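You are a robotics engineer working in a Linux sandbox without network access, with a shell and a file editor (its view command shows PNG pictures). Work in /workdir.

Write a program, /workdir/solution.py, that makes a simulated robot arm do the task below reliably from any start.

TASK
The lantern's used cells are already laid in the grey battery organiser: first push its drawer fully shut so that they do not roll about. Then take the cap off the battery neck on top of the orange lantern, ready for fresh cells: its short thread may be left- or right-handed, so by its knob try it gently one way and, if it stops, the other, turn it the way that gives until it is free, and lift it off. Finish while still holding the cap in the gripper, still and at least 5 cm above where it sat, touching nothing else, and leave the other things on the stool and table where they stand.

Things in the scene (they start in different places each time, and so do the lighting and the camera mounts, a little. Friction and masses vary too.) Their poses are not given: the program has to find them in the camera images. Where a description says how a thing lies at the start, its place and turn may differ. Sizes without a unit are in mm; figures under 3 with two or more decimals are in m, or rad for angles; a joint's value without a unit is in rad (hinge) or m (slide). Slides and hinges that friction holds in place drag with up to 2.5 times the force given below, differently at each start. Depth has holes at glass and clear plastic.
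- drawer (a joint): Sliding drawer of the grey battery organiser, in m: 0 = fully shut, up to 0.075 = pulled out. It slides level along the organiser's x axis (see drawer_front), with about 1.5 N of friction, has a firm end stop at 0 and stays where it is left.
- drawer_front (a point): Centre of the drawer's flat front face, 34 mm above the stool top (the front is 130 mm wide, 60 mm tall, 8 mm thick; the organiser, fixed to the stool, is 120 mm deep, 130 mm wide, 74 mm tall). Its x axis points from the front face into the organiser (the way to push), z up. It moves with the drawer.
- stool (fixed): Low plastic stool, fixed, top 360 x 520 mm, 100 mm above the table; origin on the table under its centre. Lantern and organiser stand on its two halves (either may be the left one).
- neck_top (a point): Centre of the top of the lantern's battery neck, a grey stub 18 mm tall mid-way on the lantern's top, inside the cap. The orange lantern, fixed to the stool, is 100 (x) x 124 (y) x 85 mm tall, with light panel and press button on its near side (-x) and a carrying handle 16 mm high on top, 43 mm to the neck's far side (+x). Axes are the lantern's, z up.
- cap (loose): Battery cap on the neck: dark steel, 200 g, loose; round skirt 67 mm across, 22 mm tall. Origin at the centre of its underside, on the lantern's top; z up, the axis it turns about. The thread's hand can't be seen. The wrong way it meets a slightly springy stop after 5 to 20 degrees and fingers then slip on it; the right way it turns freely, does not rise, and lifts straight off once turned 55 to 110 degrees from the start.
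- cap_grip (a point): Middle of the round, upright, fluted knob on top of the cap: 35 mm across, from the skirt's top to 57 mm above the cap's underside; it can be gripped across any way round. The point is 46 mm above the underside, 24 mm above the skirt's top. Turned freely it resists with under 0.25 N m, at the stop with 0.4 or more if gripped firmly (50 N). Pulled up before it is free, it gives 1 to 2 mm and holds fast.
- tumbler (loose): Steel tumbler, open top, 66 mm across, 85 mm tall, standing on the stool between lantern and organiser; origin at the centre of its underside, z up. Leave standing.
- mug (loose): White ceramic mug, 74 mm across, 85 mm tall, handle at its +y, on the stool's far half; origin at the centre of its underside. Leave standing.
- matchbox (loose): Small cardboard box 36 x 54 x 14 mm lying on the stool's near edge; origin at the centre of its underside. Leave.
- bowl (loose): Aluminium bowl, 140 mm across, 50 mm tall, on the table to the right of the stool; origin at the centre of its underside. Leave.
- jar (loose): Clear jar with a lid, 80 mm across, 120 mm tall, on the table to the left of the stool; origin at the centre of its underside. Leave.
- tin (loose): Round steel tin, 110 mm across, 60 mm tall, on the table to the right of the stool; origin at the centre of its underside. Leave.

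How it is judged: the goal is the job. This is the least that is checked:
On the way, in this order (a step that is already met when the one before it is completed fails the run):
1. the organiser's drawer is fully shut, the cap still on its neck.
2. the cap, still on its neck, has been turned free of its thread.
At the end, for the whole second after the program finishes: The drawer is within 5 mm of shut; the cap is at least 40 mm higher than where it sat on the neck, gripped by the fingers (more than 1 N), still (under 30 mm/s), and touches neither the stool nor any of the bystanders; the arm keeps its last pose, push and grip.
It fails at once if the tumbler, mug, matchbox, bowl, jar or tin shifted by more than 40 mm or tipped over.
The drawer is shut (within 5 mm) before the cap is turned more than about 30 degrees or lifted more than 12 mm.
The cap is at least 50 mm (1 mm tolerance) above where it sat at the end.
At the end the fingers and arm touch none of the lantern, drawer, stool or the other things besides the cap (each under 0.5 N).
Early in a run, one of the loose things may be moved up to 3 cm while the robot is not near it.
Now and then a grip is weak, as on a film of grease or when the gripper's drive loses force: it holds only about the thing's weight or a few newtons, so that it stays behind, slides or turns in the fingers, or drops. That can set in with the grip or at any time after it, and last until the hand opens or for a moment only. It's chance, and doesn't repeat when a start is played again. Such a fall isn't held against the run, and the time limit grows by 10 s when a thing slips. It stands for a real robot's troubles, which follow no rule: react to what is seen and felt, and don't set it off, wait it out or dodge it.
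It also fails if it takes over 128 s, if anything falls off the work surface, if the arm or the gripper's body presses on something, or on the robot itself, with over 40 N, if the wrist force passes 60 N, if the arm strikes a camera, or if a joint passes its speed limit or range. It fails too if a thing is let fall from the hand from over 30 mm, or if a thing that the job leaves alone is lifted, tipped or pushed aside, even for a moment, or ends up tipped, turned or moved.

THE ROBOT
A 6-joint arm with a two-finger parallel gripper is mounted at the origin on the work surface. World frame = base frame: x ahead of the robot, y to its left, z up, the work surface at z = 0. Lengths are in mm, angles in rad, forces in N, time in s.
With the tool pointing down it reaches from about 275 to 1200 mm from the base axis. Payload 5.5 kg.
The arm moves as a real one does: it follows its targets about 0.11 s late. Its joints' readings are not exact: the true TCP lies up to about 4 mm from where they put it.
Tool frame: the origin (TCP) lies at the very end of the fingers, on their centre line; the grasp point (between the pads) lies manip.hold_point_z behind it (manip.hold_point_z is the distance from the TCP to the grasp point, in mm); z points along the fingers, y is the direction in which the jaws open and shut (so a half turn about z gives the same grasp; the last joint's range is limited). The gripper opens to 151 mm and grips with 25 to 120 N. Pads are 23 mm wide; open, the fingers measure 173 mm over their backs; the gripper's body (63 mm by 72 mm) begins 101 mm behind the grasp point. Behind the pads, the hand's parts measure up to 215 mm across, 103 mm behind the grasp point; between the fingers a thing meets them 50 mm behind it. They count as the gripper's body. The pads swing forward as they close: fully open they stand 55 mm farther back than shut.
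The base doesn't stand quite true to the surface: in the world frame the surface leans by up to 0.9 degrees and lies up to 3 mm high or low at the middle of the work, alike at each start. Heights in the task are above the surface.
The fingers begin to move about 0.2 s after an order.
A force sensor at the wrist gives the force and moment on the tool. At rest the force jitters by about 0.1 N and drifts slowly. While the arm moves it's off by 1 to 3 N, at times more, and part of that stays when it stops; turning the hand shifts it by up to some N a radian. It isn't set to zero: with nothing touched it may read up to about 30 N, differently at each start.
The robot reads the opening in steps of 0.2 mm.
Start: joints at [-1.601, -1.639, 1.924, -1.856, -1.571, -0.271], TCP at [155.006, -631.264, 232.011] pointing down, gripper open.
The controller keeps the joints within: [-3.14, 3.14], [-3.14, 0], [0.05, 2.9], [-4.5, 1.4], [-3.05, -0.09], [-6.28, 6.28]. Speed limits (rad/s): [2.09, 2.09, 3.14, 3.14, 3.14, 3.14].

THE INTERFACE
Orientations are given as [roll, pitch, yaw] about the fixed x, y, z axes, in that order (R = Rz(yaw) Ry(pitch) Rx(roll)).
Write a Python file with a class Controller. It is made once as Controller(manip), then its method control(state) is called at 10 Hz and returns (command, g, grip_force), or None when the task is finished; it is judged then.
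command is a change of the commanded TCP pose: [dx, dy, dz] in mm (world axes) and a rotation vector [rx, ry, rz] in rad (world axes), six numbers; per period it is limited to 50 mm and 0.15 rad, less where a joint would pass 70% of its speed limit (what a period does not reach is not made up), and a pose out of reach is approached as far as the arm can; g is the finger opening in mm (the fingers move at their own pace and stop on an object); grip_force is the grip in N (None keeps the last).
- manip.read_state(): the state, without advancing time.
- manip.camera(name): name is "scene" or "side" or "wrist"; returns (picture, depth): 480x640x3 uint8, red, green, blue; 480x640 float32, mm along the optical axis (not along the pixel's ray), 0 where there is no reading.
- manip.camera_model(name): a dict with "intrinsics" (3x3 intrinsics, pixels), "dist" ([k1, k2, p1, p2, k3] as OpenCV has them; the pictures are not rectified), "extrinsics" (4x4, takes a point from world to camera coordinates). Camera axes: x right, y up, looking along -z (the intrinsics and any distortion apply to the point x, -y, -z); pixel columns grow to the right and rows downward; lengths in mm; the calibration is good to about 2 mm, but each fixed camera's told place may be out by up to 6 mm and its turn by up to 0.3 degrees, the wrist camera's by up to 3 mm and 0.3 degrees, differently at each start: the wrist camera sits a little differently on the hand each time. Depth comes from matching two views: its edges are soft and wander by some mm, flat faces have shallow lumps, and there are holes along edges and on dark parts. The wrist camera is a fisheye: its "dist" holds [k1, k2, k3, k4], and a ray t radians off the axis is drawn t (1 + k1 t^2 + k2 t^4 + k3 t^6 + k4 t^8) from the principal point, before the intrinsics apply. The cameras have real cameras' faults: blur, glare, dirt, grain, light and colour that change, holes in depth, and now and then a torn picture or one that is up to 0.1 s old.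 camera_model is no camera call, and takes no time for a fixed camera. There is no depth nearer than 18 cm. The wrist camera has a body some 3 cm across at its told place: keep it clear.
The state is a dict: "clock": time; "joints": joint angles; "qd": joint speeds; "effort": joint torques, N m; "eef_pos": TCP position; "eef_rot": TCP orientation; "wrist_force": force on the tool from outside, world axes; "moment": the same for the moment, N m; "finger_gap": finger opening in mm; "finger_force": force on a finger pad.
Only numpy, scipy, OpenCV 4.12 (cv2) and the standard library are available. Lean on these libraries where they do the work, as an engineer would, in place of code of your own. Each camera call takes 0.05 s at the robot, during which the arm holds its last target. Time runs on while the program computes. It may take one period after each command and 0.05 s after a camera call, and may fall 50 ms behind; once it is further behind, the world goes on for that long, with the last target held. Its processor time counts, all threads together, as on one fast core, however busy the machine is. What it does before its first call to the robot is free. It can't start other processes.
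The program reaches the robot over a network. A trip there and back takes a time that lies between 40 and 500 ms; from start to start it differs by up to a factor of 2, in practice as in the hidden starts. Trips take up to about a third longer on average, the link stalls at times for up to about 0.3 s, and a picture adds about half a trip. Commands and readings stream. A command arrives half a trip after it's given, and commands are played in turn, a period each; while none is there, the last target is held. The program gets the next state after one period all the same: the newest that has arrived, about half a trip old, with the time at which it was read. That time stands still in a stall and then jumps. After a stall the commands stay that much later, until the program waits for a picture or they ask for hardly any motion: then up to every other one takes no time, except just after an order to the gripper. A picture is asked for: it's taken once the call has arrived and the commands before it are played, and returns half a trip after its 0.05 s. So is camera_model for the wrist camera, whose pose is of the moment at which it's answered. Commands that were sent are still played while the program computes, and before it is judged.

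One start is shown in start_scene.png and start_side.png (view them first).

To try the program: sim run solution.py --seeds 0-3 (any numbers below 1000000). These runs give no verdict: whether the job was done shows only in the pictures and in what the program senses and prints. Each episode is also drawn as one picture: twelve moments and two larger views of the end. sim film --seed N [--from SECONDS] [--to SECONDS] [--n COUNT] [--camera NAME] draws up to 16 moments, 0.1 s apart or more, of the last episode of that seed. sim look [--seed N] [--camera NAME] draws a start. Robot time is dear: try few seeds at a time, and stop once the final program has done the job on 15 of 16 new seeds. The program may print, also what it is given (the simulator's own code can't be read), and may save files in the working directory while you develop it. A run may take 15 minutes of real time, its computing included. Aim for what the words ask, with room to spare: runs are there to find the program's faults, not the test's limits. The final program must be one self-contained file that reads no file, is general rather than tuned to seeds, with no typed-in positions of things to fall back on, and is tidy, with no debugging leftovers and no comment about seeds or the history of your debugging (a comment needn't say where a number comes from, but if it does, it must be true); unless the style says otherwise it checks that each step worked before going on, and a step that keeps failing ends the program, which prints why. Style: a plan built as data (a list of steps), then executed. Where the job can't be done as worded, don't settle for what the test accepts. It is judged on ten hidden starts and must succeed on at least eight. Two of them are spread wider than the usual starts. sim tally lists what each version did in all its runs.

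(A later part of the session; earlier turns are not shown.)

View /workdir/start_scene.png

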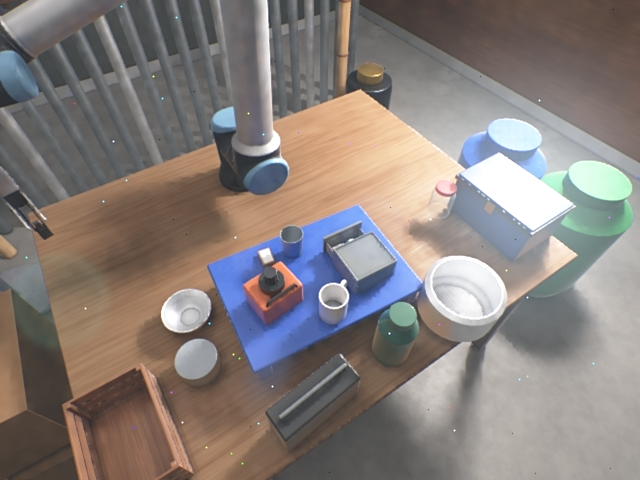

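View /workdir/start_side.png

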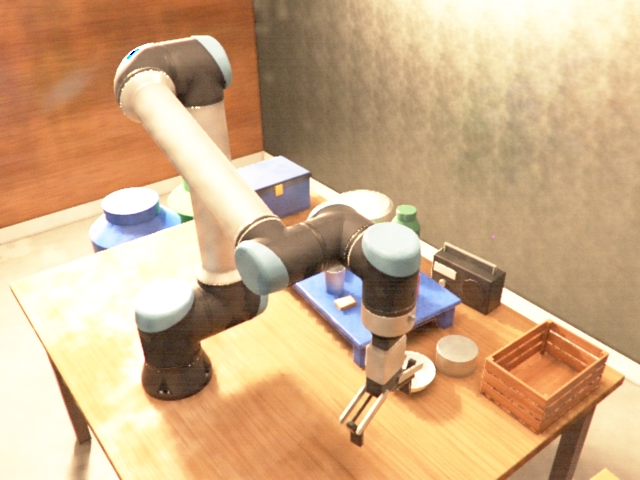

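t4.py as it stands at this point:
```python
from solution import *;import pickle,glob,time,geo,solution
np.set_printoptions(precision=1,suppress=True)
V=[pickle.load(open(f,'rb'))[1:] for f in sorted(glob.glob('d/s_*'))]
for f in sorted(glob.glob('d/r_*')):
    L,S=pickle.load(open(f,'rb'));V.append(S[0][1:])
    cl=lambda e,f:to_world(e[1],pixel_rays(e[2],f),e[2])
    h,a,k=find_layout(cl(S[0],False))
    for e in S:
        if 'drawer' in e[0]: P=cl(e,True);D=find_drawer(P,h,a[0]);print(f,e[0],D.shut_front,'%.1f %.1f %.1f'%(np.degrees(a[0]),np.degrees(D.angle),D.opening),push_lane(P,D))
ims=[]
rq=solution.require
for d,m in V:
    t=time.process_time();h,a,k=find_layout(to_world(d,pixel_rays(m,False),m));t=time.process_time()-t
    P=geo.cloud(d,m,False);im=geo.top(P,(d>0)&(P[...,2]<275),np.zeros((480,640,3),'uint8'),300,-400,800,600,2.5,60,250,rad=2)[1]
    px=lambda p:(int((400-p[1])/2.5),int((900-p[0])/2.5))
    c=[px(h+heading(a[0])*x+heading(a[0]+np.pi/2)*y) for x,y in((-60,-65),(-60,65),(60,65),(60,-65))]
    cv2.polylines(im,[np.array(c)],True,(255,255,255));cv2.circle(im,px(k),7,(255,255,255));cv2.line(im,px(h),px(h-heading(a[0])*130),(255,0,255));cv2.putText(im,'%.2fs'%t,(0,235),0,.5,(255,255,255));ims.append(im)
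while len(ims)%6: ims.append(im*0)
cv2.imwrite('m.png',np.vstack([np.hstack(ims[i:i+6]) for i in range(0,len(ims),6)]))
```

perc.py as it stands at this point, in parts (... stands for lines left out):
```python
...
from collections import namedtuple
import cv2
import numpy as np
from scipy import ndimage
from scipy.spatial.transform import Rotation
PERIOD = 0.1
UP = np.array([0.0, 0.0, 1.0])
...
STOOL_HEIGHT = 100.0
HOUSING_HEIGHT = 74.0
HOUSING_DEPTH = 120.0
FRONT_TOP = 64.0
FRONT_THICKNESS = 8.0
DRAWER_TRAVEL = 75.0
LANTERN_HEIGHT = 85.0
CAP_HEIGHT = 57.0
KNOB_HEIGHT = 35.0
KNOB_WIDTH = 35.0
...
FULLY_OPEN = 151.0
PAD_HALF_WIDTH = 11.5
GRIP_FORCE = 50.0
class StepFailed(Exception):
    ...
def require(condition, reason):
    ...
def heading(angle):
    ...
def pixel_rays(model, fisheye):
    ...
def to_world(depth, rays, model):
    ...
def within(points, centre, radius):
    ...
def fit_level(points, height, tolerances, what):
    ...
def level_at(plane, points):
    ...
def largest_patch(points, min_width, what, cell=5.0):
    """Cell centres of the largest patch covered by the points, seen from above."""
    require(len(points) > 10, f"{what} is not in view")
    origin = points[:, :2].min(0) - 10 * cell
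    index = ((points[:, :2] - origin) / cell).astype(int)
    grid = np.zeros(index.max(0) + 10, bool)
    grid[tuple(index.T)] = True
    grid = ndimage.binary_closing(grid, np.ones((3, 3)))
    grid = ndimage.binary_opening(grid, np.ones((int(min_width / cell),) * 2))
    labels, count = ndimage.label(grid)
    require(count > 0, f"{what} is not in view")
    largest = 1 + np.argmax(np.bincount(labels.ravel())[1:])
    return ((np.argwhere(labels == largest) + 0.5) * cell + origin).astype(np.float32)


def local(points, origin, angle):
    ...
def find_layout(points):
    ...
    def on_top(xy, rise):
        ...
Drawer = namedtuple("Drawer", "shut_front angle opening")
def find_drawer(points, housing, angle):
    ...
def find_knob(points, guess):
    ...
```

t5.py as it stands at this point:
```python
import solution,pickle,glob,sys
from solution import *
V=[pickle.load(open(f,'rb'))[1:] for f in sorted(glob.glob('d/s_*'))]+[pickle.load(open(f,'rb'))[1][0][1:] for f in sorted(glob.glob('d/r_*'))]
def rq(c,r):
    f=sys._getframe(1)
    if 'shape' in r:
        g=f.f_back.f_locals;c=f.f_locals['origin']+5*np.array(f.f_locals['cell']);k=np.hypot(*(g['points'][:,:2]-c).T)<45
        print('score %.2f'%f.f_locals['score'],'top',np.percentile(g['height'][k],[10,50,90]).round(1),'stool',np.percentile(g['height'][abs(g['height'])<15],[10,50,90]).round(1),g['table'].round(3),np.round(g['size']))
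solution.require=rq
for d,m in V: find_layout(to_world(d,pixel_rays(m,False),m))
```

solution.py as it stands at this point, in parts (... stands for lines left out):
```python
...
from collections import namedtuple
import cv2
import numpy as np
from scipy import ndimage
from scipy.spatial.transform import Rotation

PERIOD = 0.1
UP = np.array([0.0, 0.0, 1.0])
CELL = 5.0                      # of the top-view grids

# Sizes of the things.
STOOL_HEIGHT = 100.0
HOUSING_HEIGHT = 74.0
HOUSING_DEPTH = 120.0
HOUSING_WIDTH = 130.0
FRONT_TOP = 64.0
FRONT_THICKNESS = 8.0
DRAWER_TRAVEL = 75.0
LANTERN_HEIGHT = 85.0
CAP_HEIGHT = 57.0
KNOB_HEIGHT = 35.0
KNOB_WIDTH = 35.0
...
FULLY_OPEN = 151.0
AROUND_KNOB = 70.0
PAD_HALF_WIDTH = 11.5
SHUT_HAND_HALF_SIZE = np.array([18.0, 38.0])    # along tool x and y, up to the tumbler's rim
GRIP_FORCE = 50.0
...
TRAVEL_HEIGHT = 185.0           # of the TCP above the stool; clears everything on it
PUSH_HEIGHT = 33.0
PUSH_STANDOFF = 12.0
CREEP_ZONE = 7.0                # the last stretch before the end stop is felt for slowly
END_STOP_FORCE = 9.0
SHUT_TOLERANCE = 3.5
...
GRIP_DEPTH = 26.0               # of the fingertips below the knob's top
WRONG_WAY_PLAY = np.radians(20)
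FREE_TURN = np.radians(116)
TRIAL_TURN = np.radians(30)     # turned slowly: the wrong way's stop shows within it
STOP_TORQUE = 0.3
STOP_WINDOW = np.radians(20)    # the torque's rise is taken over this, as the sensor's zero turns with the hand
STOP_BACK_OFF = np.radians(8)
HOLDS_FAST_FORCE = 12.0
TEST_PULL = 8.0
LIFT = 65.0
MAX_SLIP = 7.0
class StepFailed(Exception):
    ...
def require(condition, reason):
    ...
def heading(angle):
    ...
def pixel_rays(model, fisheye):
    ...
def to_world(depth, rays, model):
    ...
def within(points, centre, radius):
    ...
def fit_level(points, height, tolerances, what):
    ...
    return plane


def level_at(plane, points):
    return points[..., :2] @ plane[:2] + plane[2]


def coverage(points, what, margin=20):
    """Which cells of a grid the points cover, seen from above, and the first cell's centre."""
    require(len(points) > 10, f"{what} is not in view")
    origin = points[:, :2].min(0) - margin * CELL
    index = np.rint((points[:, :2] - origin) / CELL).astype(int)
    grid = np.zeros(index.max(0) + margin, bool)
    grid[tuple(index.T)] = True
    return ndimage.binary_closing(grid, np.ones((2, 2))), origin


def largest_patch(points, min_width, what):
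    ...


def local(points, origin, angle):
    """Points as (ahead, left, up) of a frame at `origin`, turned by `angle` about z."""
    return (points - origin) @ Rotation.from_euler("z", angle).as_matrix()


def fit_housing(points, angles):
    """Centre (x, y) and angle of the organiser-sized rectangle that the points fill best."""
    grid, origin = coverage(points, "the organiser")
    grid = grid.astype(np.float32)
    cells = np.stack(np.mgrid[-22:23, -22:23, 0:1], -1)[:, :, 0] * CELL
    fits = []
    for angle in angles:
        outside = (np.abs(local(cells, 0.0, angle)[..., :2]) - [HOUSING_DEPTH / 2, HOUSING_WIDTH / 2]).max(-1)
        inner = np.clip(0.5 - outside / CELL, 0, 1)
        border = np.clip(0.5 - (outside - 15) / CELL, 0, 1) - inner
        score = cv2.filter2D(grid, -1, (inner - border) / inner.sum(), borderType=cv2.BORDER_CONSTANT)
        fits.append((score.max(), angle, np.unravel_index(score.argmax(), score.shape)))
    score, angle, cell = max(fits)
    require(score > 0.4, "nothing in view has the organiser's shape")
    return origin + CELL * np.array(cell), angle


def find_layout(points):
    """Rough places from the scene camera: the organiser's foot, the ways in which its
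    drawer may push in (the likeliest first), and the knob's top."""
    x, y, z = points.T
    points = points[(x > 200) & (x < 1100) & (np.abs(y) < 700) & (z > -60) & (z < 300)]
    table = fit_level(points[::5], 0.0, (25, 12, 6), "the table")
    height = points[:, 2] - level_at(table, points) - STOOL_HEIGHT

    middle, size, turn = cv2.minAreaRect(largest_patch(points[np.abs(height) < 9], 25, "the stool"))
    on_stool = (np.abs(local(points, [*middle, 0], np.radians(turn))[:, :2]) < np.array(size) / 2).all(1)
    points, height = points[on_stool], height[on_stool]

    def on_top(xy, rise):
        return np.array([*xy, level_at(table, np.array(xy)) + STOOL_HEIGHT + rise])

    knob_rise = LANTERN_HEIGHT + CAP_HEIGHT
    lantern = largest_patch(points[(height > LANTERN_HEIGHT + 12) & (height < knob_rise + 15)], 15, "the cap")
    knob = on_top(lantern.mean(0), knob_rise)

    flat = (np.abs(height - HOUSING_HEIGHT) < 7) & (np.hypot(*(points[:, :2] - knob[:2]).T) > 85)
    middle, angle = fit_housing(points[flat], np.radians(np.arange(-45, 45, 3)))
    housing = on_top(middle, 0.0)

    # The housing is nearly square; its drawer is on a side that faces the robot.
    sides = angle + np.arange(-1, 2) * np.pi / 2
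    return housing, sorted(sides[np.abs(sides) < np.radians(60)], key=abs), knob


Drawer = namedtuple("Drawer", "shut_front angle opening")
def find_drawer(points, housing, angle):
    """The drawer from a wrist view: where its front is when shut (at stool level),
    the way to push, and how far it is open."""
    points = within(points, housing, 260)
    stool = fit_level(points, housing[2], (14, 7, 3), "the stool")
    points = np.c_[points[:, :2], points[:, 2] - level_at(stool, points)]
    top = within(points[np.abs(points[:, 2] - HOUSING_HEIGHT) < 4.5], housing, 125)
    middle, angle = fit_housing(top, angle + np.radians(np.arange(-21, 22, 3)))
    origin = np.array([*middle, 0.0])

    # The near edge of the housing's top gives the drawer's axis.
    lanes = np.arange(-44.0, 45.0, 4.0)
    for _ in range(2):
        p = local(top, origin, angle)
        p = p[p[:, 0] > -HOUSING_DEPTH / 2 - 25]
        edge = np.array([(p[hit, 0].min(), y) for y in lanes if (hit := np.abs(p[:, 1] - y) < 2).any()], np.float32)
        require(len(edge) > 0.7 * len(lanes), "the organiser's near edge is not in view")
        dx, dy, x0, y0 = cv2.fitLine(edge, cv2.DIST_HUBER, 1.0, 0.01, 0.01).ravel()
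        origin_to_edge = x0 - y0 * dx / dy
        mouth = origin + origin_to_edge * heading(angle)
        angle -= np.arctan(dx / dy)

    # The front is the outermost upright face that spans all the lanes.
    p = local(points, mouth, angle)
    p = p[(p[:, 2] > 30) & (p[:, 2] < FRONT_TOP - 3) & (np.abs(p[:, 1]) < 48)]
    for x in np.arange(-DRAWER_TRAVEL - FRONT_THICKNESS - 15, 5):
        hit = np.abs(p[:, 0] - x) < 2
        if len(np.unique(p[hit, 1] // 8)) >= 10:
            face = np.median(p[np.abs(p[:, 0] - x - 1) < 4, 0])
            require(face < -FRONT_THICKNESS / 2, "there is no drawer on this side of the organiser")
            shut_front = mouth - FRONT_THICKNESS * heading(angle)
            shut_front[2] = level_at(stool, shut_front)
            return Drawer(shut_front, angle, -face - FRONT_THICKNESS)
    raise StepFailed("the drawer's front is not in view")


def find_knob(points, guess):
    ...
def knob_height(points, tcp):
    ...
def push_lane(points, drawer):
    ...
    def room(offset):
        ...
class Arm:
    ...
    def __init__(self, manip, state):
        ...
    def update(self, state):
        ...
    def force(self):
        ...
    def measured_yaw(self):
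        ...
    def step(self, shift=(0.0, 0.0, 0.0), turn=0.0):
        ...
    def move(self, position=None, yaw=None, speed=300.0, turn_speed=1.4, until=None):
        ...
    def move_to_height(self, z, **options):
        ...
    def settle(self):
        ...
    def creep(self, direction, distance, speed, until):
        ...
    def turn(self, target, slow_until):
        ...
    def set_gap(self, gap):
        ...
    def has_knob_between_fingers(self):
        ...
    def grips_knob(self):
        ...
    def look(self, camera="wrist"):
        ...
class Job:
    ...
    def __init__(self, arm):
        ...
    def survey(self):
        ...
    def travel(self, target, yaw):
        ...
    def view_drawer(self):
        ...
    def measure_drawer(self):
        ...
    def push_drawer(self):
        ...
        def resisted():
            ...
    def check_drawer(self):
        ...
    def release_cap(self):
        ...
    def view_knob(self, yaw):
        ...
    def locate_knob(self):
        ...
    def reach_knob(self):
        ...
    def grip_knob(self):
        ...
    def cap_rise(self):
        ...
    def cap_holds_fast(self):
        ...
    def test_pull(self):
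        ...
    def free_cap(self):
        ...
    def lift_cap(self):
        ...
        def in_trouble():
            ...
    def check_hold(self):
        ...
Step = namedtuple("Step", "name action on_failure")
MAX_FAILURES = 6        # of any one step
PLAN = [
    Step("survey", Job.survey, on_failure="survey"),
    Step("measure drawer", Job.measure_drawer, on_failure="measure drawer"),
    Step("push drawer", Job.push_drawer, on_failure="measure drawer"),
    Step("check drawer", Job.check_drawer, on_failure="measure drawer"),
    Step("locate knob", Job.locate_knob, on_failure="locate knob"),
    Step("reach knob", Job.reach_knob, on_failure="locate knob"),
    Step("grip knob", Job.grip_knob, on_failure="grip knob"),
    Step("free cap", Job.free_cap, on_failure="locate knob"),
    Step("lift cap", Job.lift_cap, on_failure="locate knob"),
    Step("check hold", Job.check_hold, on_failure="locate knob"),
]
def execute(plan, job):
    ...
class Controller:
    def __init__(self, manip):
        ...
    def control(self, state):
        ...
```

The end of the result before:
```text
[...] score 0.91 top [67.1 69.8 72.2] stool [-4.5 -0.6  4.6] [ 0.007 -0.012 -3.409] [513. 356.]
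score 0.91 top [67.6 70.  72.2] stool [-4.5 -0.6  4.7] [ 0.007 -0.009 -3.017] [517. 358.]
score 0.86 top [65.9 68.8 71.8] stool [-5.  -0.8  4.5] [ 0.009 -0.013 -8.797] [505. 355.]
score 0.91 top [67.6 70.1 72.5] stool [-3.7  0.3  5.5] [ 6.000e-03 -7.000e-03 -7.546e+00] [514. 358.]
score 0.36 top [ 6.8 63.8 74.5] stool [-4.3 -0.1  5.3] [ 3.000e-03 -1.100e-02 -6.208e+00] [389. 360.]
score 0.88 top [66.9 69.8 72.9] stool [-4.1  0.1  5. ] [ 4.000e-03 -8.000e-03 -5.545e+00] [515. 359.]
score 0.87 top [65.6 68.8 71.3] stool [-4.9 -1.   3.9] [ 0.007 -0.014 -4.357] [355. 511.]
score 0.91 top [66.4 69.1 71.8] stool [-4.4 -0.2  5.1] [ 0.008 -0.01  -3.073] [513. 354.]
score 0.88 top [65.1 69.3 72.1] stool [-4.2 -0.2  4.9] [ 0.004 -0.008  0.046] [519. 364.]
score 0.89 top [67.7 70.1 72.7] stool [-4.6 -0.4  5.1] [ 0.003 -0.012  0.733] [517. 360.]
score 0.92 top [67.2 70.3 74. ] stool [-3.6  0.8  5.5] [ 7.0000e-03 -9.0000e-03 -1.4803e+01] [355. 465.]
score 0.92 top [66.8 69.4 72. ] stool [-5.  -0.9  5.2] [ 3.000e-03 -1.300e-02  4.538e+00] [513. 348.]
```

```bash
cd /workdir; python3 - <<'E'
s=open('solution.py').read()
def rep(a,b):
    global s
    assert s.count(a)==1,a
    s=s.replace(a,b)
i=s.index('def fit_housing');j=s.index('def find_layout')
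s=s[:i]+'''def fit_rectangle(points, size, angles, what):
    """Centre (x, y) and angle of the rectangle of this size that the points fill best."""
    grid, origin = coverage(points, what)
    grid = grid.astype(np.float32)
    reach = int(np.hypot(*size) / 2 / CELL) + 5
    x, y = np.ogrid[-reach:reach + 1, -reach:reach + 1]
    fits = []
    for angle in angles:
        c, s = CELL * np.cos(angle), CELL * np.sin(angle)
        outside = np.maximum(np.abs(c * x + s * y) - size[0] / 2, np.abs(c * y - s * x) - size[1] / 2)
        inner = np.clip(0.5 - outside / CELL, 0, 1)
        border = np.clip(0.5 - (outside - 15) / CELL, 0, 1) - inner
        score = cv2.filter2D(grid, -1, (inner - border) / inner.sum(), borderType=cv2.BORDER_CONSTANT)
        fits.append((score.max(), angle, np.unravel_index(score.argmax(), score.shape)))
    score, angle, cell = max(fits)
    require(score > 0.3, f"nothing in view has the shape of {what}")
    return origin + CELL * np.array(cell), angle


'''+s[j:]
rep('''    middle, size, turn = cv2.minAreaRect(largest_patch(points[np.abs(height) < 9], 25, "the stool"))
    on_stool = (np.abs(local(points, [*middle, 0], np.radians(turn))[:, :2]) < np.array(size) / 2).all(1)
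''','''    angles = np.radians(np.arange(-45, 45, 3))
    middle, angle = fit_rectangle(points[np.abs(height) < 10], STOOL_SIZE, angles, "the stool")
    on_stool = (np.abs(local(points, [*middle, 0], angle)[:, :2]) < STOOL_SIZE / 2).all(1)
''')
rep('fit_housing(points[flat], np.radians(np.arange(-45, 45, 3)))','fit_rectangle(points[flat], HOUSING_SIZE, angles, "the organiser")')
rep('fit_housing(top, angle + np.radians(np.arange(-21, 22, 3)))','fit_rectangle(top, HOUSING_SIZE, angle + np.radians(np.arange(-21, 22, 3)), "the organiser")')
rep("HOUSING_HEIGHT = 74.0\nHOUSING_DEPTH = 120.0\nHOUSING_WIDTH = 130.0\n","HOUSING_SIZE = np.array([120.0, 130.0])\nHOUSING_TOP = 72.0              # between the rim of its top and the floor inside that\n")
rep("STOOL_HEIGHT = 100.0\n","STOOL_SIZE = np.array([360.0, 520.0])\nSTOOL_HEIGHT = 100.0\n")
rep("np.abs(height - HOUSING_HEIGHT) < 7","np.abs(height - HOUSING_TOP) < 8")
rep("np.abs(points[:, 2] - HOUSING_HEIGHT) < 4.5","np.abs(points[:, 2] - HOUSING_TOP) < 4.5")
rep("-HOUSING_DEPTH / 2 - 25","-HOUSING_SIZE[0] / 2 - 25")
rep("np.ones((2, 2))","np.ones((3, 3))")
rep("def coverage(points, what, margin=20):","def coverage(points, what):")
rep("- margin * CELL","- 20 * CELL");rep("+ margin, bool","+ 20, bool")
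open('solution.py','w').write(s)
E
python3 t4.py; sed -i "s/    if 'shape' in r:/    if 'shape' in r: print('%.2f'%f.f_locals['score'],end=' ')\n    if 0:/" t5.py; python3 t5.py
```

View /workdir/m.png

```text
d/r_174.pkl measure drawer [552.5 128.6  99.3] -12.0 -14.4 32.2 0
d/r_174.pkl check drawer [551.5 128.   99.2] -12.0 -13.2 0.4 0
d/r_2071.pkl measure drawer [508.9  60.8 100.7] 3.0 0.1 42.6 0
d/r_2071.pkl check drawer [508.7  61.5 100.6] 3.0 0.1 1.1 0
d/r_2202.pkl measure drawer [ 546.3 -181.4  105.1] 6.0 6.2 44.9 0
d/r_2202.pkl check drawer [ 545.  -178.6  105. ] 6.0 6.4 0.4 0
d/r_2321.pkl measure drawer [579.3 128.9  98.3] -15.0 -17.2 55.8 0
d/r_2321.pkl check drawer [578.8 128.9  98.3] -15.0 -17.6 0.6 0
d/r_5232.pkl measure drawer [575.2 137.5  96. ] -3.0 -4.7 42.2 0
d/r_5232.pkl check drawer [574.6 137.7  96. ] -3.0 -5.6 0.0 0
d/r_606.pkl measure drawer [505.4 230.4  99.3] 3.0 7.0 55.4 0
d/r_606.pkl check drawer [505.2 228.3  99.4] 3.0 6.4 0.3 0
d/r_933.pkl measure drawer [528.8 -78.3  98.2] -9.0 -9.9 58.8 0
d/r_933.pkl check drawer [528.8 -76.2  98.1] -9.0 -8.6 1.1 0
0.55 0.91 0.55 0.90 0.58 0.90 0.57 0.90 0.57 0.90 0.56 0.91 0.53 0.91 0.58 0.92 0.59 0.91 0.57 0.89 0.58 0.91 0.58 0.90 0.56 0.89 0.56 0.92 0.60 0.90 0.59 0.91 0.58 0.92 0.55 0.91 0.55 0.90 0.53 0.92 0.55 0.89 0.59 0.88 0.57 0.91 0.57 0.93 0.59 0.92 0.56 0.91 0.55 0.89 0.54 0.90
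```

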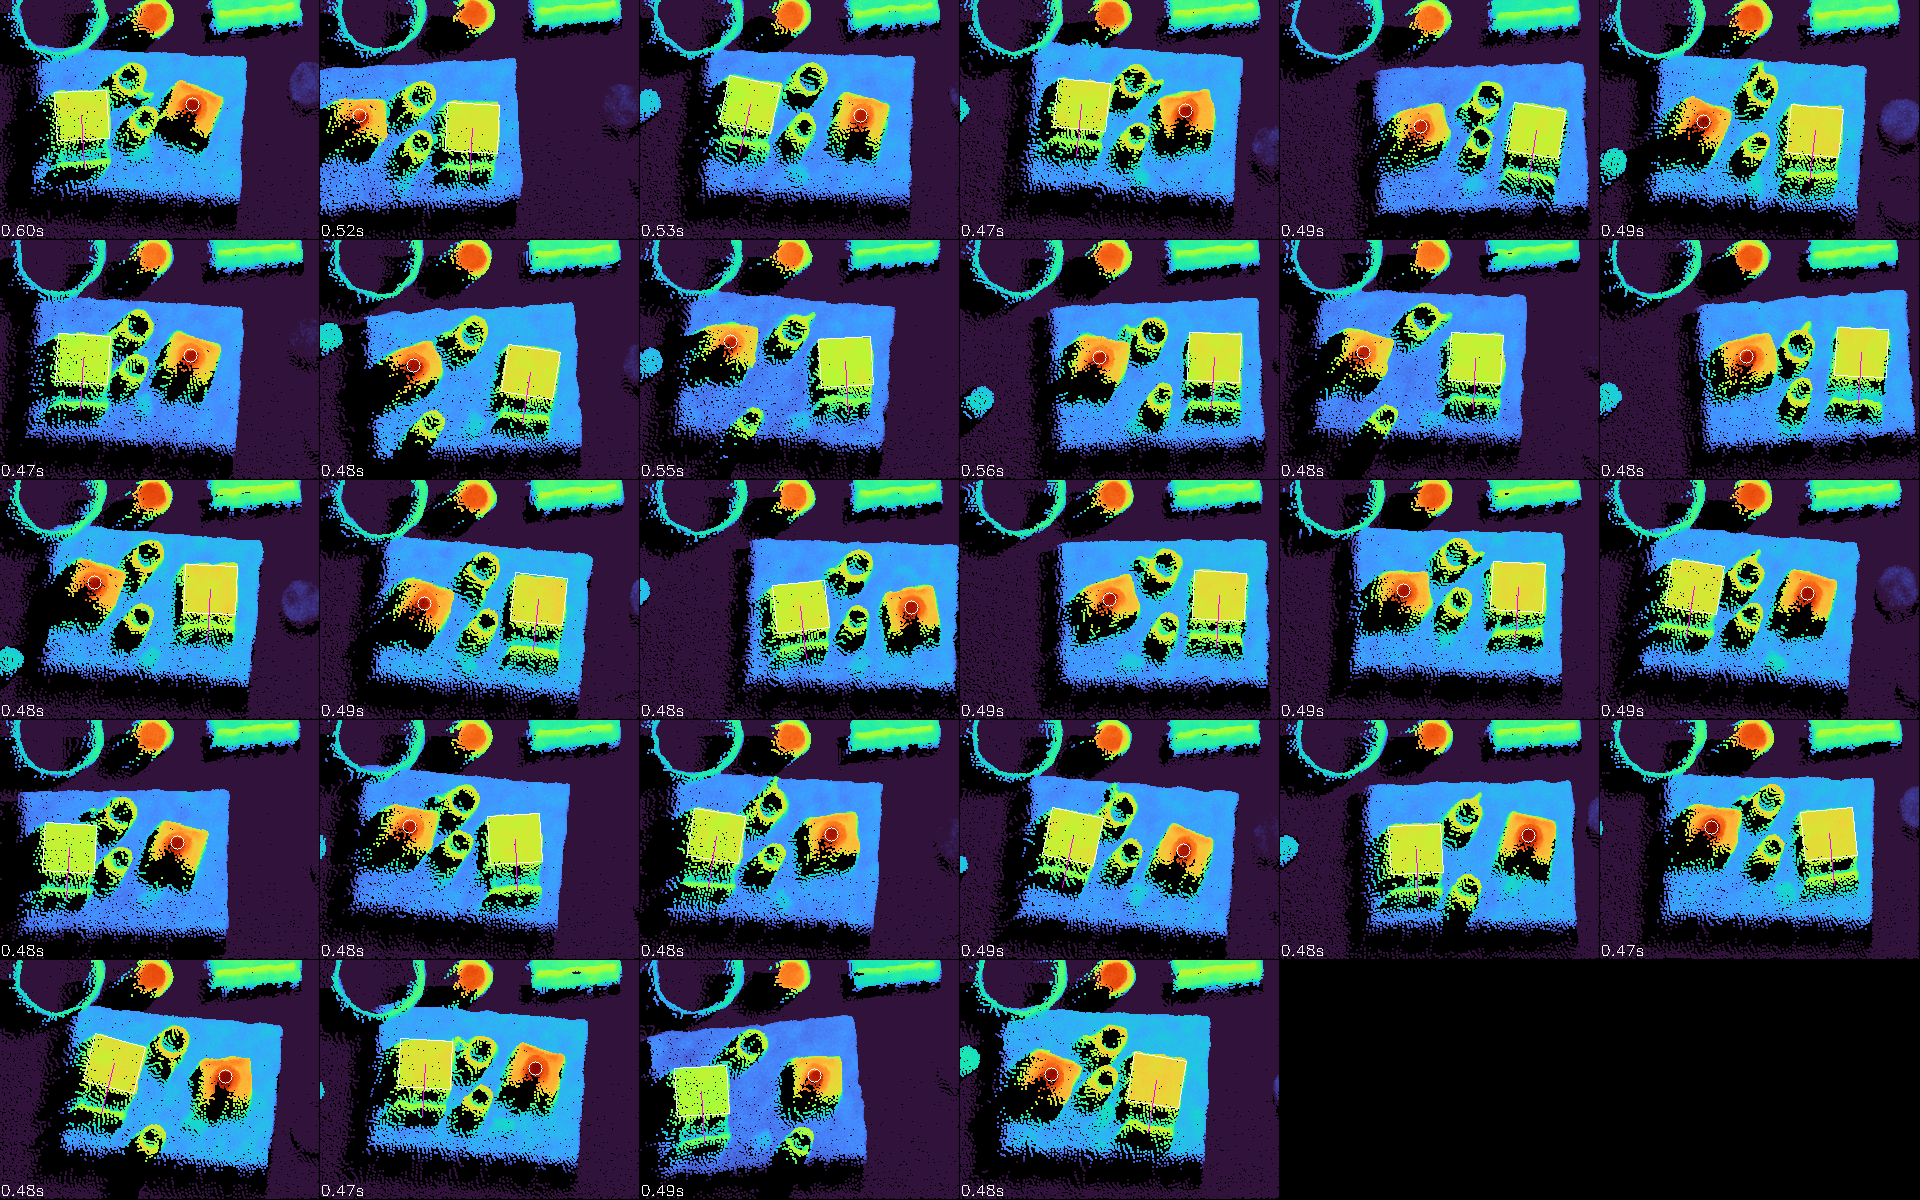

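```bash
cd /workdir; cat solution.py; awk 'length>120' solution.py
```

```text
"""Shut the organiser's drawer, then unscrew the lantern's cap and hold it up.

The job is the list PLAN at the end of the file. Each step is a generator that
yields one robot command per period and raises StepFailed when its check fails.
The tool points straight down throughout. Units: mm, rad, N, N m, s.
"""
from collections import namedtuple

import cv2
import numpy as np
from scipy import ndimage
from scipy.spatial.transform import Rotation

PERIOD = 0.1
UP = np.array([0.0, 0.0, 1.0])
CELL = 5.0                      # of the top-view grids

# Sizes of the things.
STOOL_SIZE = np.array([360.0, 520.0])
STOOL_HEIGHT = 100.0
HOUSING_SIZE = np.array([120.0, 130.0])
HOUSING_TOP = 72.0              # between the rim of its top and the floor inside that
FRONT_TOP = 64.0
FRONT_THICKNESS = 8.0
DRAWER_TRAVEL = 75.0
LANTERN_HEIGHT = 85.0
CAP_HEIGHT = 57.0
KNOB_HEIGHT = 35.0
KNOB_WIDTH = 35.0

# The hand.
FULLY_OPEN = 151.0
AROUND_KNOB = 70.0
PAD_HALF_WIDTH = 11.5
SHUT_HAND_HALF_SIZE = np.array([18.0, 38.0])    # along tool x and y, up to the tumbler's rim
GRIP_FORCE = 50.0

# Pushing the drawer.
TRAVEL_HEIGHT = 185.0           # of the TCP above the stool; clears everything on it
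PUSH_HEIGHT = 33.0
PUSH_STANDOFF = 12.0
CREEP_ZONE = 7.0                # the last stretch before the end stop is felt for slowly
END_STOP_FORCE = 9.0
SHUT_TOLERANCE = 3.5

# Turning and lifting the cap.
GRIP_DEPTH = 26.0               # of the fingertips below the knob's top
WRONG_WAY_PLAY = np.radians(20)
FREE_TURN = np.radians(116)
TRIAL_TURN = np.radians(30)     # turned slowly: the wrong way's stop shows within it
STOP_TORQUE = 0.3
STOP_WINDOW = np.radians(20)    # the torque's rise is taken over this, as the sensor's zero turns with the hand
STOP_BACK_OFF = np.radians(8)
HOLDS_FAST_FORCE = 12.0
TEST_PULL = 8.0
LIFT = 65.0
MAX_SLIP = 7.0


class StepFailed(Exception):
    """A step did not do what it should; the message says why."""


def require(condition, reason):
    if not condition:
        raise StepFailed(reason)


def heading(angle):
    return np.array([np.cos(angle), np.sin(angle), 0.0])


# ---------------------------------------------------------------- perception

def pixel_rays(model, fisheye):
    """Each pixel's ray in camera axes, scaled to unit depth."""
    u, v = np.meshgrid(np.arange(640.0), np.arange(480.0))
    pixels = np.stack([u, v], -1).reshape(-1, 1, 2)
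    undistort = cv2.fisheye.undistortPoints if fisheye else cv2.undistortPoints
    xy = undistort(pixels, np.asarray(model["intrinsics"], float), np.asarray(model["dist"], float))
    xy = xy.reshape(-1, 2)
    rays = np.c_[xy[:, 0], -xy[:, 1], -np.ones(len(xy))]
    rays[np.abs(xy).max(1) > 2.0] = np.nan
    return rays


def to_world(depth, rays, model):
    depth = depth.ravel()
    valid = (depth > 0) & np.isfinite(rays[:, 0])
    pose = np.linalg.inv(model["extrinsics"])
    return (rays[valid] * depth[valid, None]) @ pose[:3, :3].T + pose[:3, 3]


def within(points, centre, radius):
    return points[np.hypot(*(points[:, :2] - centre[:2]).T) < radius]


def fit_level(points, height, tolerances, what):
    """Coefficients of the main nearly level plane z = a x + b y + c within 40 mm of `height`."""
    counts, edges = np.histogram(points[:, 2], bins=16, range=(height - 40, height + 40))
    plane = np.array([0.0, 0.0, edges[np.argmax(counts)] + 2.5])
    design = np.c_[points[:, :2], np.ones(len(points))]
    for tolerance in tolerances:
        near = np.abs(points[:, 2] - design @ plane) < tolerance
        require(near.sum() > 50, f"{what} is not in view")
        plane = np.linalg.lstsq(design[near], points[near, 2], rcond=None)[0]
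    return plane


def level_at(plane, points):
    return points[..., :2] @ plane[:2] + plane[2]


def coverage(points, what):
    """Which cells of a grid the points cover, seen from above, and the first cell's centre."""
    require(len(points) > 10, f"{what} is not in view")
    origin = points[:, :2].min(0) - 20 * CELL
    index = np.rint((points[:, :2] - origin) / CELL).astype(int)
    grid = np.zeros(index.max(0) + 20, bool)
    grid[tuple(index.T)] = True
    return ndimage.binary_closing(grid, np.ones((3, 3))), origin


def largest_patch(points, min_width, what):
    """Cell centres of the largest patch covered by the points, without its thin parts."""
    grid, origin = coverage(points, what)
    labels, count = ndimage.label(ndimage.binary_opening(grid, np.ones((int(min_width / CELL),) * 2)))
    require(count > 0, f"{what} is not in view")
    largest = 1 + np.argmax(np.bincount(labels.ravel())[1:])
    return (np.argwhere(labels == largest) * CELL + origin).astype(np.float32)


def local(points, origin, angle):
    """Points as (ahead, left, up) of a frame at `origin`, turned by `angle` about z."""
    return (points - origin) @ Rotation.from_euler("z", angle).as_matrix()


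def fit_rectangle(points, size, angles, what):
    """Centre (x, y) and angle of the rectangle of this size that the points fill best."""
    grid, origin = coverage(points, what)
    grid = grid.astype(np.float32)
    reach = int(np.hypot(*size) / 2 / CELL) + 5
    x, y = np.ogrid[-reach:reach + 1, -reach:reach + 1]
    fits = []
    for angle in angles:
        c, s = CELL * np.cos(angle), CELL * np.sin(angle)
        outside = np.maximum(np.abs(c * x + s * y) - size[0] / 2, np.abs(c * y - s * x) - size[1] / 2)
        inner = np.clip(0.5 - outside / CELL, 0, 1)
        border = np.clip(0.5 - (outside - 15) / CELL, 0, 1) - inner
        score = cv2.filter2D(grid, -1, (inner - border) / inner.sum(), borderType=cv2.BORDER_CONSTANT)
        fits.append((score.max(), angle, np.unravel_index(score.argmax(), score.shape)))
    score, angle, cell = max(fits)
    require(score > 0.3, f"nothing in view has the shape of {what}")
    return origin + CELL * np.array(cell), angle


def find_layout(points):
    """Rough places from the scene camera: the organiser's foot, the ways in which its
    drawer may push in (the likeliest first), and the knob's top."""
    x, y, z = points.T
    points = points[(x > 200) & (x < 1100) & (np.abs(y) < 700) & (z > -60) & (z < 300)]
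    table = fit_level(points[::5], 0.0, (25, 12, 6), "the table")
    height = points[:, 2] - level_at(table, points) - STOOL_HEIGHT

    angles = np.radians(np.arange(-45, 45, 3))
    middle, angle = fit_rectangle(points[np.abs(height) < 10], STOOL_SIZE, angles, "the stool")
    on_stool = (np.abs(local(points, [*middle, 0], angle)[:, :2]) < STOOL_SIZE / 2).all(1)
    points, height = points[on_stool], height[on_stool]

    def on_top(xy, rise):
        return np.array([*xy, level_at(table, np.array(xy)) + STOOL_HEIGHT + rise])

    knob_rise = LANTERN_HEIGHT + CAP_HEIGHT
    lantern = largest_patch(points[(height > LANTERN_HEIGHT + 12) & (height < knob_rise + 15)], 15, "the cap")
    knob = on_top(lantern.mean(0), knob_rise)

    flat = (np.abs(height - HOUSING_TOP) < 8) & (np.hypot(*(points[:, :2] - knob[:2]).T) > 85)
    middle, angle = fit_rectangle(points[flat], HOUSING_SIZE, angles, "the organiser")
    housing = on_top(middle, 0.0)

    # The housing is nearly square; its drawer is on a side that faces the robot.
    sides = angle + np.arange(-1, 2) * np.pi / 2
    return housing, sorted(sides[np.abs(sides) < np.radians(60)], key=abs), knob


Drawer = namedtuple("Drawer", "shut_front angle opening")


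def find_drawer(points, housing, angle):
    """The drawer from a wrist view: where its front is when shut (at stool level),
    the way to push, and how far it is open."""
    points = within(points, housing, 260)
    stool = fit_level(points, housing[2], (14, 7, 3), "the stool")
    points = np.c_[points[:, :2], points[:, 2] - level_at(stool, points)]
    top = within(points[np.abs(points[:, 2] - HOUSING_TOP) < 4.5], housing, 125)
    middle, angle = fit_rectangle(top, HOUSING_SIZE, angle + np.radians(np.arange(-21, 22, 3)), "the organiser")
    origin = np.array([*middle, 0.0])

    # The near edge of the housing's top gives the drawer's axis.
    lanes = np.arange(-44.0, 45.0, 4.0)
    for _ in range(2):
        p = local(top, origin, angle)
        p = p[p[:, 0] > -HOUSING_SIZE[0] / 2 - 25]
        edge = np.array([(p[hit, 0].min(), y) for y in lanes if (hit := np.abs(p[:, 1] - y) < 2).any()], np.float32)
        require(len(edge) > 0.7 * len(lanes), "the organiser's near edge is not in view")
        dx, dy, x0, y0 = cv2.fitLine(edge, cv2.DIST_HUBER, 1.0, 0.01, 0.01).ravel()
        origin_to_edge = x0 - y0 * dx / dy
        mouth = origin + origin_to_edge * heading(angle)
        angle -= np.arctan(dx / dy)

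    # The front is the outermost upright face that spans all the lanes.
    p = local(points, mouth, angle)
    p = p[(p[:, 2] > 30) & (p[:, 2] < FRONT_TOP - 3) & (np.abs(p[:, 1]) < 48)]
    for x in np.arange(-DRAWER_TRAVEL - FRONT_THICKNESS - 15, 5):
        hit = np.abs(p[:, 0] - x) < 2
        if len(np.unique(p[hit, 1] // 8)) >= 10:
            face = np.median(p[np.abs(p[:, 0] - x - 1) < 4, 0])
            require(face < -FRONT_THICKNESS / 2, "there is no drawer on this side of the organiser")
            shut_front = mouth - FRONT_THICKNESS * heading(angle)
            shut_front[2] = level_at(stool, shut_front)
            return Drawer(shut_front, angle, -face - FRONT_THICKNESS)
    raise StepFailed("the drawer's front is not in view")


def find_knob(points, guess):
    """Centre of the knob's top from a wrist view. A cap that fell back may sit tilted."""
    points = within(points, guess, 55)
    points = points[np.abs(points[:, 2] - guess[2]) < 25]
    require(len(points) > 100, "the knob is not in view")
    top = points[points[:, 2] > np.percentile(points[:, 2], 90) - 4]
    for _ in range(4):
        centre = np.median(top, 0)
        core = within(top, centre, KNOB_WIDTH / 2 - 4)
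        require(len(core) > 40, "the knob's top is not in view")
        plane = np.linalg.lstsq(np.c_[core[:, :2], np.ones(len(core))], core[:, 2], rcond=None)[0]
        top = within(points[np.abs(points[:, 2] - level_at(plane, points)) < 2.5], centre, KNOB_WIDTH / 2 + 5)
    centre = top.mean(0)
    centre[2] = level_at(plane, centre)
    return centre


def knob_height(points, tcp):
    """Height of the knob's top as it is seen between the fingers."""
    z = within(points, tcp, 9)[:, 2]
    z = z[z < tcp[2] + KNOB_HEIGHT + 5]
    require(len(z) > 15, "the knob is not in view between the fingers")
    return np.median(z)


def push_lane(points, drawer):
    """Sideways offset from the front's middle at which the shut hand has room to come down."""
    p = local(points, drawer.shut_front, drawer.angle)
    p = p[(p[:, 2] > PUSH_HEIGHT - 10) & (p[:, 2] < 110) & (p[:, 0] < -drawer.opening - 10), :2]
    start = -drawer.opening - PUSH_STANDOFF - PAD_HALF_WIDTH

    def room(offset):
        outside = np.maximum(np.abs(p - [start, offset]) - SHUT_HAND_HALF_SIZE, 0)
        distances = np.sort(np.hypot(*outside.T))
        return min(distances[15], 25.0) if len(distances) > 15 else 25.0    # stray points don't count

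    best = max((0, 15, -15, 30, -30, 45, -45), key=room)
    require(room(best) > 4, "there is no room for the hand in front of the drawer")
    return best


# -------------------------------------------------------------------- motion

class Arm:
    """Keeps the commanded pose and hand order; its generators yield one command per period."""

    def __init__(self, manip, state):
        self.manip = manip
        self.state = state
        self.fresh = True
        self.position = np.array(state["eef_pos"], float)
        self.yaw = float(state["eef_rot"][2])
        self.gap = FULLY_OPEN
        self.rays = {}

    def update(self, state):
        self.fresh = state["clock"] > self.state["clock"]
        self.state = state

    @property
    def force(self):
        return np.array(self.state["wrist_force"], float)

    @property
    def measured_yaw(self):
        return self.yaw + (self.state["eef_rot"][2] - self.yaw + np.pi) % (2 * np.pi) - np.pi

    def step(self, shift=(0.0, 0.0, 0.0), turn=0.0):
        self.position = self.position + shift
        self.yaw += turn
        yield np.array([*shift, 0.0, 0.0, turn]), self.gap, GRIP_FORCE

    def move(self, position=None, yaw=None, speed=300.0, turn_speed=1.4, until=None):
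        """A smooth straight move at up to the given speeds; cut short once until() holds."""
        shift = np.zeros(3) if position is None else position - self.position
        turn = 0.0 if yaw is None else yaw - self.yaw
        duration = 1.5 * max(np.linalg.norm(shift) / speed, abs(turn) / turn_speed, 0.3)
        t = np.linspace(0, 1, int(np.ceil(duration / PERIOD)) + 1)
        for share in np.diff(t * t * (3 - 2 * t)):
            if until and until():
                return
            yield from self.step(shift * share, turn * share)

    def move_to_height(self, z, **options):
        yield from self.move(np.array([*self.position[:2], z]), **options)

    def settle(self):
        """Wait until the readings show that the arm has played its commands and stands."""
        for period in range(20):
            yield from self.step()
            arrived = (np.linalg.norm(self.state["eef_pos"] - self.position) < 3.0
                       and abs(self.measured_yaw - self.yaw) < 0.01)
            if period >= 2 and arrived and self.fresh and np.abs(self.state["qd"]).max() < 0.01:
                return
        require(np.linalg.norm(self.state["eef_pos"] - self.position) < 6.0, "the arm did not reach its target")

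    def creep(self, direction, distance, speed, until):
        """Advance slowly, pausing while no new readings come; True if until() stopped it."""
        remaining = distance
        while remaining > 1e-6 and not until():
            advance = min(speed * PERIOD, remaining) if self.fresh else 0.0
            remaining -= advance
            yield from self.step(direction * advance)
        if not until():
            yield from self.settle()
        return until()

    def turn(self, target, slow_until):
        """Turn about the tool's axis towards the yaw `target`, slowly up to the yaw `slow_until`.
        At a stop, back off and return the yaw at which it was felt; otherwise return None."""
        way = np.sign(target - self.yaw)
        history = []
        for _ in range(600):
            angle, resistance = way * self.measured_yaw, -way * self.state["moment"][2]
            history.append((angle, resistance))
            if resistance - min(r for a, r in history if a > angle - STOP_WINDOW) > STOP_TORQUE:
                stop = self.measured_yaw
                yield from self.move(yaw=stop - way * STOP_BACK_OFF, turn_speed=0.6)
                yield from self.settle()
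                return stop
            if way * target - angle < 0.01:
                return None
            require(self.grips_knob(), "the grip gave way while turning")
            speed = 0.12 if angle < way * slow_until else 0.22
            yield from self.step(turn=way * min(speed * PERIOD, way * (target - self.yaw)) * self.fresh)
        raise StepFailed("the hand did not turn")

    def set_gap(self, gap):
        """Order the fingers and wait until they arrive or press on something."""
        closing = gap < self.state["finger_gap"]
        self.gap = gap
        for _ in range(40):
            if abs(self.state["finger_gap"] - gap) < 3 or (closing and self.state["finger_force"] > 0.8 * GRIP_FORCE):
                return
            yield from self.step()

    def has_knob_between_fingers(self):
        return self.gap == 0 and abs(self.state["finger_gap"] - KNOB_WIDTH) < 7

    def grips_knob(self):
        return self.has_knob_between_fingers() and self.state["finger_force"] > 0.5 * GRIP_FORCE

    def look(self, camera="wrist"):
        """World points seen by a camera once the arm stands still."""
        yield from self.settle()
        _, depth = self.manip.camera(camera)
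        model = self.manip.camera_model(camera)
        if camera not in self.rays:
            self.rays[camera] = pixel_rays(model, fisheye=camera == "wrist")
        return to_world(depth, self.rays[camera], model)


# --------------------------------------------------------------------- steps

class Job:
    """The steps of the plan, and what they have found out so far."""

    def __init__(self, arm):
        self.arm = arm
        self.housing = None         # rough foot of the organiser
        self.push_angles = []       # rough ways to push, the one being tried first
        self.drawer = None
        self.lane = None
        self.knob = None            # centre of the knob's top, as last seen
        self.seat_height = None     # of the knob's top, where the cap first sat
        self.camera_error = None    # of the wrist camera, in the hand's axes
        self.unloaded = None        # the wrist force just before the fingers closed on the knob
        self.way = 1                # the way to try turning the cap next
        self.cap_untouched = True
        self.idle_turns = 0         # full turns after which the cap still held fast

    def survey(self):
        self.housing, self.push_angles, self.knob = find_layout((yield from self.arm.look("scene")))

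    def travel(self, target, yaw):
        """Go up to the height of `target`, then across to it."""
        if self.arm.position[2] < target[2] - 1:
            yield from self.arm.move_to_height(target[2], speed=200.0)
        yield from self.arm.move(target, yaw, speed=400.0)

    def view_drawer(self):
        """Look from above the drawer's front, with the camera on the robot's side of the hand."""
        angle = self.push_angles[0]
        yield from self.travel(self.housing - 110 * heading(angle) + TRAVEL_HEIGHT * UP, angle - np.pi)
        yield from self.arm.set_gap(FULLY_OPEN)
        points = yield from self.arm.look()
        self.drawer = find_drawer(points, self.housing, angle)
        return points

    def measure_drawer(self):
        try:
            points = yield from self.view_drawer()
        except StepFailed:
            self.push_angles.reverse()
            raise
        self.lane = push_lane(points, self.drawer)
        # The wrist camera knows heights better than the scene camera does.
        self.knob[2] = self.drawer.shut_front[2] + LANTERN_HEIGHT + CAP_HEIGHT

    def push_drawer(self):
        arm, drawer = self.arm, self.drawer
        ahead = heading(drawer.angle)
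        shut = (drawer.shut_front - PAD_HALF_WIDTH * ahead + PUSH_HEIGHT * UP
                + self.lane * heading(drawer.angle + np.pi / 2))
        start = shut - (max(drawer.opening, 0) + PUSH_STANDOFF) * ahead
        arm.gap = 0.0
        yield from arm.move(np.array([*start[:2], arm.position[2]]), drawer.angle - np.pi)
        yield from arm.set_gap(0.0)
        require(arm.state["finger_gap"] < 5, "the fingers did not shut")
        yield from arm.move(start, speed=150.0)
        yield from arm.settle()
        free = arm.force

        def resisted():
            return (free - arm.force) @ ahead > END_STOP_FORCE

        yield from arm.move(shut - CREEP_ZONE * ahead, speed=40.0, until=resisted)
        stopped = yield from arm.creep(ahead, 2.5 * CREEP_ZONE, 1.5, resisted)
        short = (shut - arm.state["eef_pos"]) @ ahead
        yield from arm.move(arm.position - 15 * ahead, speed=60.0)
        require(stopped, "the drawer's end stop was not felt")
        require(short < CREEP_ZONE + 1, f"the drawer resisted {short:.0f} mm short of shut")

    def check_drawer(self):
        yield from self.view_drawer()
        require(self.drawer.opening < SHUT_TOLERANCE, f"the drawer is still {self.drawer.opening:.0f} mm open")

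    def release_cap(self):
        """Let go of the knob, setting the cap back on its neck first if it is still in the hand."""
        arm = self.arm
        above_seat = arm.position[2] - (self.knob[2] - GRIP_DEPTH)
        if arm.has_knob_between_fingers() and above_seat > 3:
            rise = min((yield from self.cap_rise()), above_seat)
            if rise > 25:
                yield from arm.move(arm.position - (rise - 25) * UP, speed=60.0)
                yield from arm.settle()
            free = arm.force
            yield from arm.creep(-UP, min(rise, 25), 4.0, lambda: (arm.force - free)[2] > 5)
        yield from arm.set_gap(AROUND_KNOB)

    def view_knob(self, yaw):
        arm = self.arm
        yield from self.travel(self.knob + 45 * UP, yaw)
        yield from arm.set_gap(FULLY_OPEN)
        return find_knob((yield from arm.look()), self.knob)

    def locate_knob(self):
        """Views half a turn apart have opposite camera errors, so their mean is on the hand's axis."""
        if self.arm.gap == 0:
            yield from self.release_cap()
        yaw = np.copysign(np.pi / 2, self.arm.yaw)
        seen = yield from self.view_knob(yaw)
        if self.camera_error is None:
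            opposite = yield from self.view_knob(-yaw)
            require(np.linalg.norm(seen - opposite) < 16, "two views of the knob disagree")
            self.knob = (seen + opposite) / 2
            self.camera_error = local(seen, self.knob, yaw)
            self.seat_height = self.knob[2]
        else:
            self.knob = seen - Rotation.from_euler("z", yaw).apply(self.camera_error)

    def reach_knob(self):
        arm = self.arm
        arm.gap = AROUND_KNOB
        yield from arm.move(self.knob + 12 * UP, speed=150.0)
        yield from arm.set_gap(AROUND_KNOB)
        yield from arm.move(self.knob - GRIP_DEPTH * UP, speed=80.0)

    def grip_knob(self):
        arm = self.arm
        yield from arm.set_gap(AROUND_KNOB)
        yield from arm.settle()
        self.unloaded = arm.force
        yield from arm.set_gap(0.0)
        yield from arm.settle()
        require(arm.grips_knob(), "the fingers did not close firmly on the knob")

    def cap_rise(self):
        """How far the cap is seen to be above where it first sat."""
        points = yield from self.arm.look()
        return knob_height(points, self.arm.position) - self.seat_height

    def cap_holds_fast(self):
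        return (self.unloaded - self.arm.force)[2] > HOLDS_FAST_FORCE

    def test_pull(self):
        """Pull gently: True if the cap comes along, False if it holds fast."""
        arm = self.arm
        start = arm.position
        if (yield from arm.creep(UP, TEST_PULL, 2.5, self.cap_holds_fast)):
            yield from arm.move(start)
            yield from arm.settle()
            return False
        lifted = (yield from self.cap_rise()) + self.seat_height - self.knob[2]
        require(lifted > TEST_PULL / 2, "the fingers slid up the knob")
        return True

    def free_cap(self):
        """Turn the cap the way that gives until a gentle pull starts it off the neck."""
        arm = self.arm
        untouched, self.cap_untouched = self.cap_untouched, False
        if not untouched and (yield from self.test_pull()):
            return
        # After a slip the cap may stand anywhere on its thread, even at the wrong way's stop.
        needed = FREE_TURN if untouched else FREE_TURN + WRONG_WAY_PLAY
        start = arm.yaw
        stop = yield from arm.turn(start + self.way * needed, start + self.way * TRIAL_TURN)
        wrong_way = untouched and stop is not None and abs(stop - start) < TRIAL_TURN + STOP_BACK_OFF
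        if not wrong_way and (yield from self.test_pull()):
            return
        if stop is None:
            # Once, the grip may have been weak; twice, the fingers are slipping at the stop.
            self.idle_turns += 1
            if self.idle_turns % 2 == 0:
                self.way = -self.way
            raise StepFailed("the cap holds fast after a full turn")
        self.way = -self.way
        yield from arm.turn((start if wrong_way else stop) + self.way * needed, stop)
        require((yield from self.test_pull()), "the cap holds fast after turning both ways")

    def lift_cap(self):
        arm = self.arm

        def in_trouble():
            return self.cap_holds_fast() or not arm.grips_knob()

        yield from arm.move(arm.position + 14 * UP, speed=12.0, until=in_trouble)
        yield from arm.move_to_height(self.seat_height - GRIP_DEPTH + LIFT, speed=50.0, until=in_trouble)
        require(not in_trouble(), "the cap caught or the grip gave way while lifting")

    def check_hold(self):
        earlier = yield from self.cap_rise()
        rise = yield from self.cap_rise()
        require(self.arm.grips_knob(), "the cap is no longer gripped firmly")
        require(earlier - rise < 1.5, "the cap is sliding in the fingers")
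        require(rise > LIFT - MAX_SLIP, f"the cap slid in the fingers and is only {rise:.0f} mm up")
        print(f"Done: the drawer is shut and the cap is held {rise:.0f} mm above its seat.")


# ---------------------------------------------------------------------- plan

Step = namedtuple("Step", "name action on_failure")
MAX_FAILURES = 6        # of any one step

PLAN = [
    Step("survey", Job.survey, on_failure="survey"),
    Step("measure drawer", Job.measure_drawer, on_failure="measure drawer"),
    Step("push drawer", Job.push_drawer, on_failure="measure drawer"),
    Step("check drawer", Job.check_drawer, on_failure="measure drawer"),
    Step("locate knob", Job.locate_knob, on_failure="locate knob"),
    Step("reach knob", Job.reach_knob, on_failure="locate knob"),
    Step("grip knob", Job.grip_knob, on_failure="grip knob"),
    Step("free cap", Job.free_cap, on_failure="locate knob"),
    Step("lift cap", Job.lift_cap, on_failure="locate knob"),
    Step("check hold", Job.check_hold, on_failure="locate knob"),
]


def execute(plan, job):
    """Run the steps in order; after a failed one go back to the step that it names."""
    names = [step.name for step in plan]
    failures = dict.fromkeys(names, 0)
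    index = 0
    while index < len(plan):
        step = plan[index]
        try:
            yield from step.action(job)
            index += 1
        except StepFailed as reason:
            failures[step.name] += 1
            print(f"{job.arm.state['clock']:.1f} s: '{step.name}' failed: {reason}.")
            if failures[step.name] >= MAX_FAILURES:
                print(f"Giving up: '{step.name}' failed {MAX_FAILURES} times.")
                return
            index = names.index(step.on_failure)


class Controller:
    def __init__(self, manip):
        self.arm = Arm(manip, manip.read_state())
        self.commands = execute(PLAN, Job(self.arm))

    def control(self, state):
        self.arm.update(state)
        return next(self.commands, None)
```

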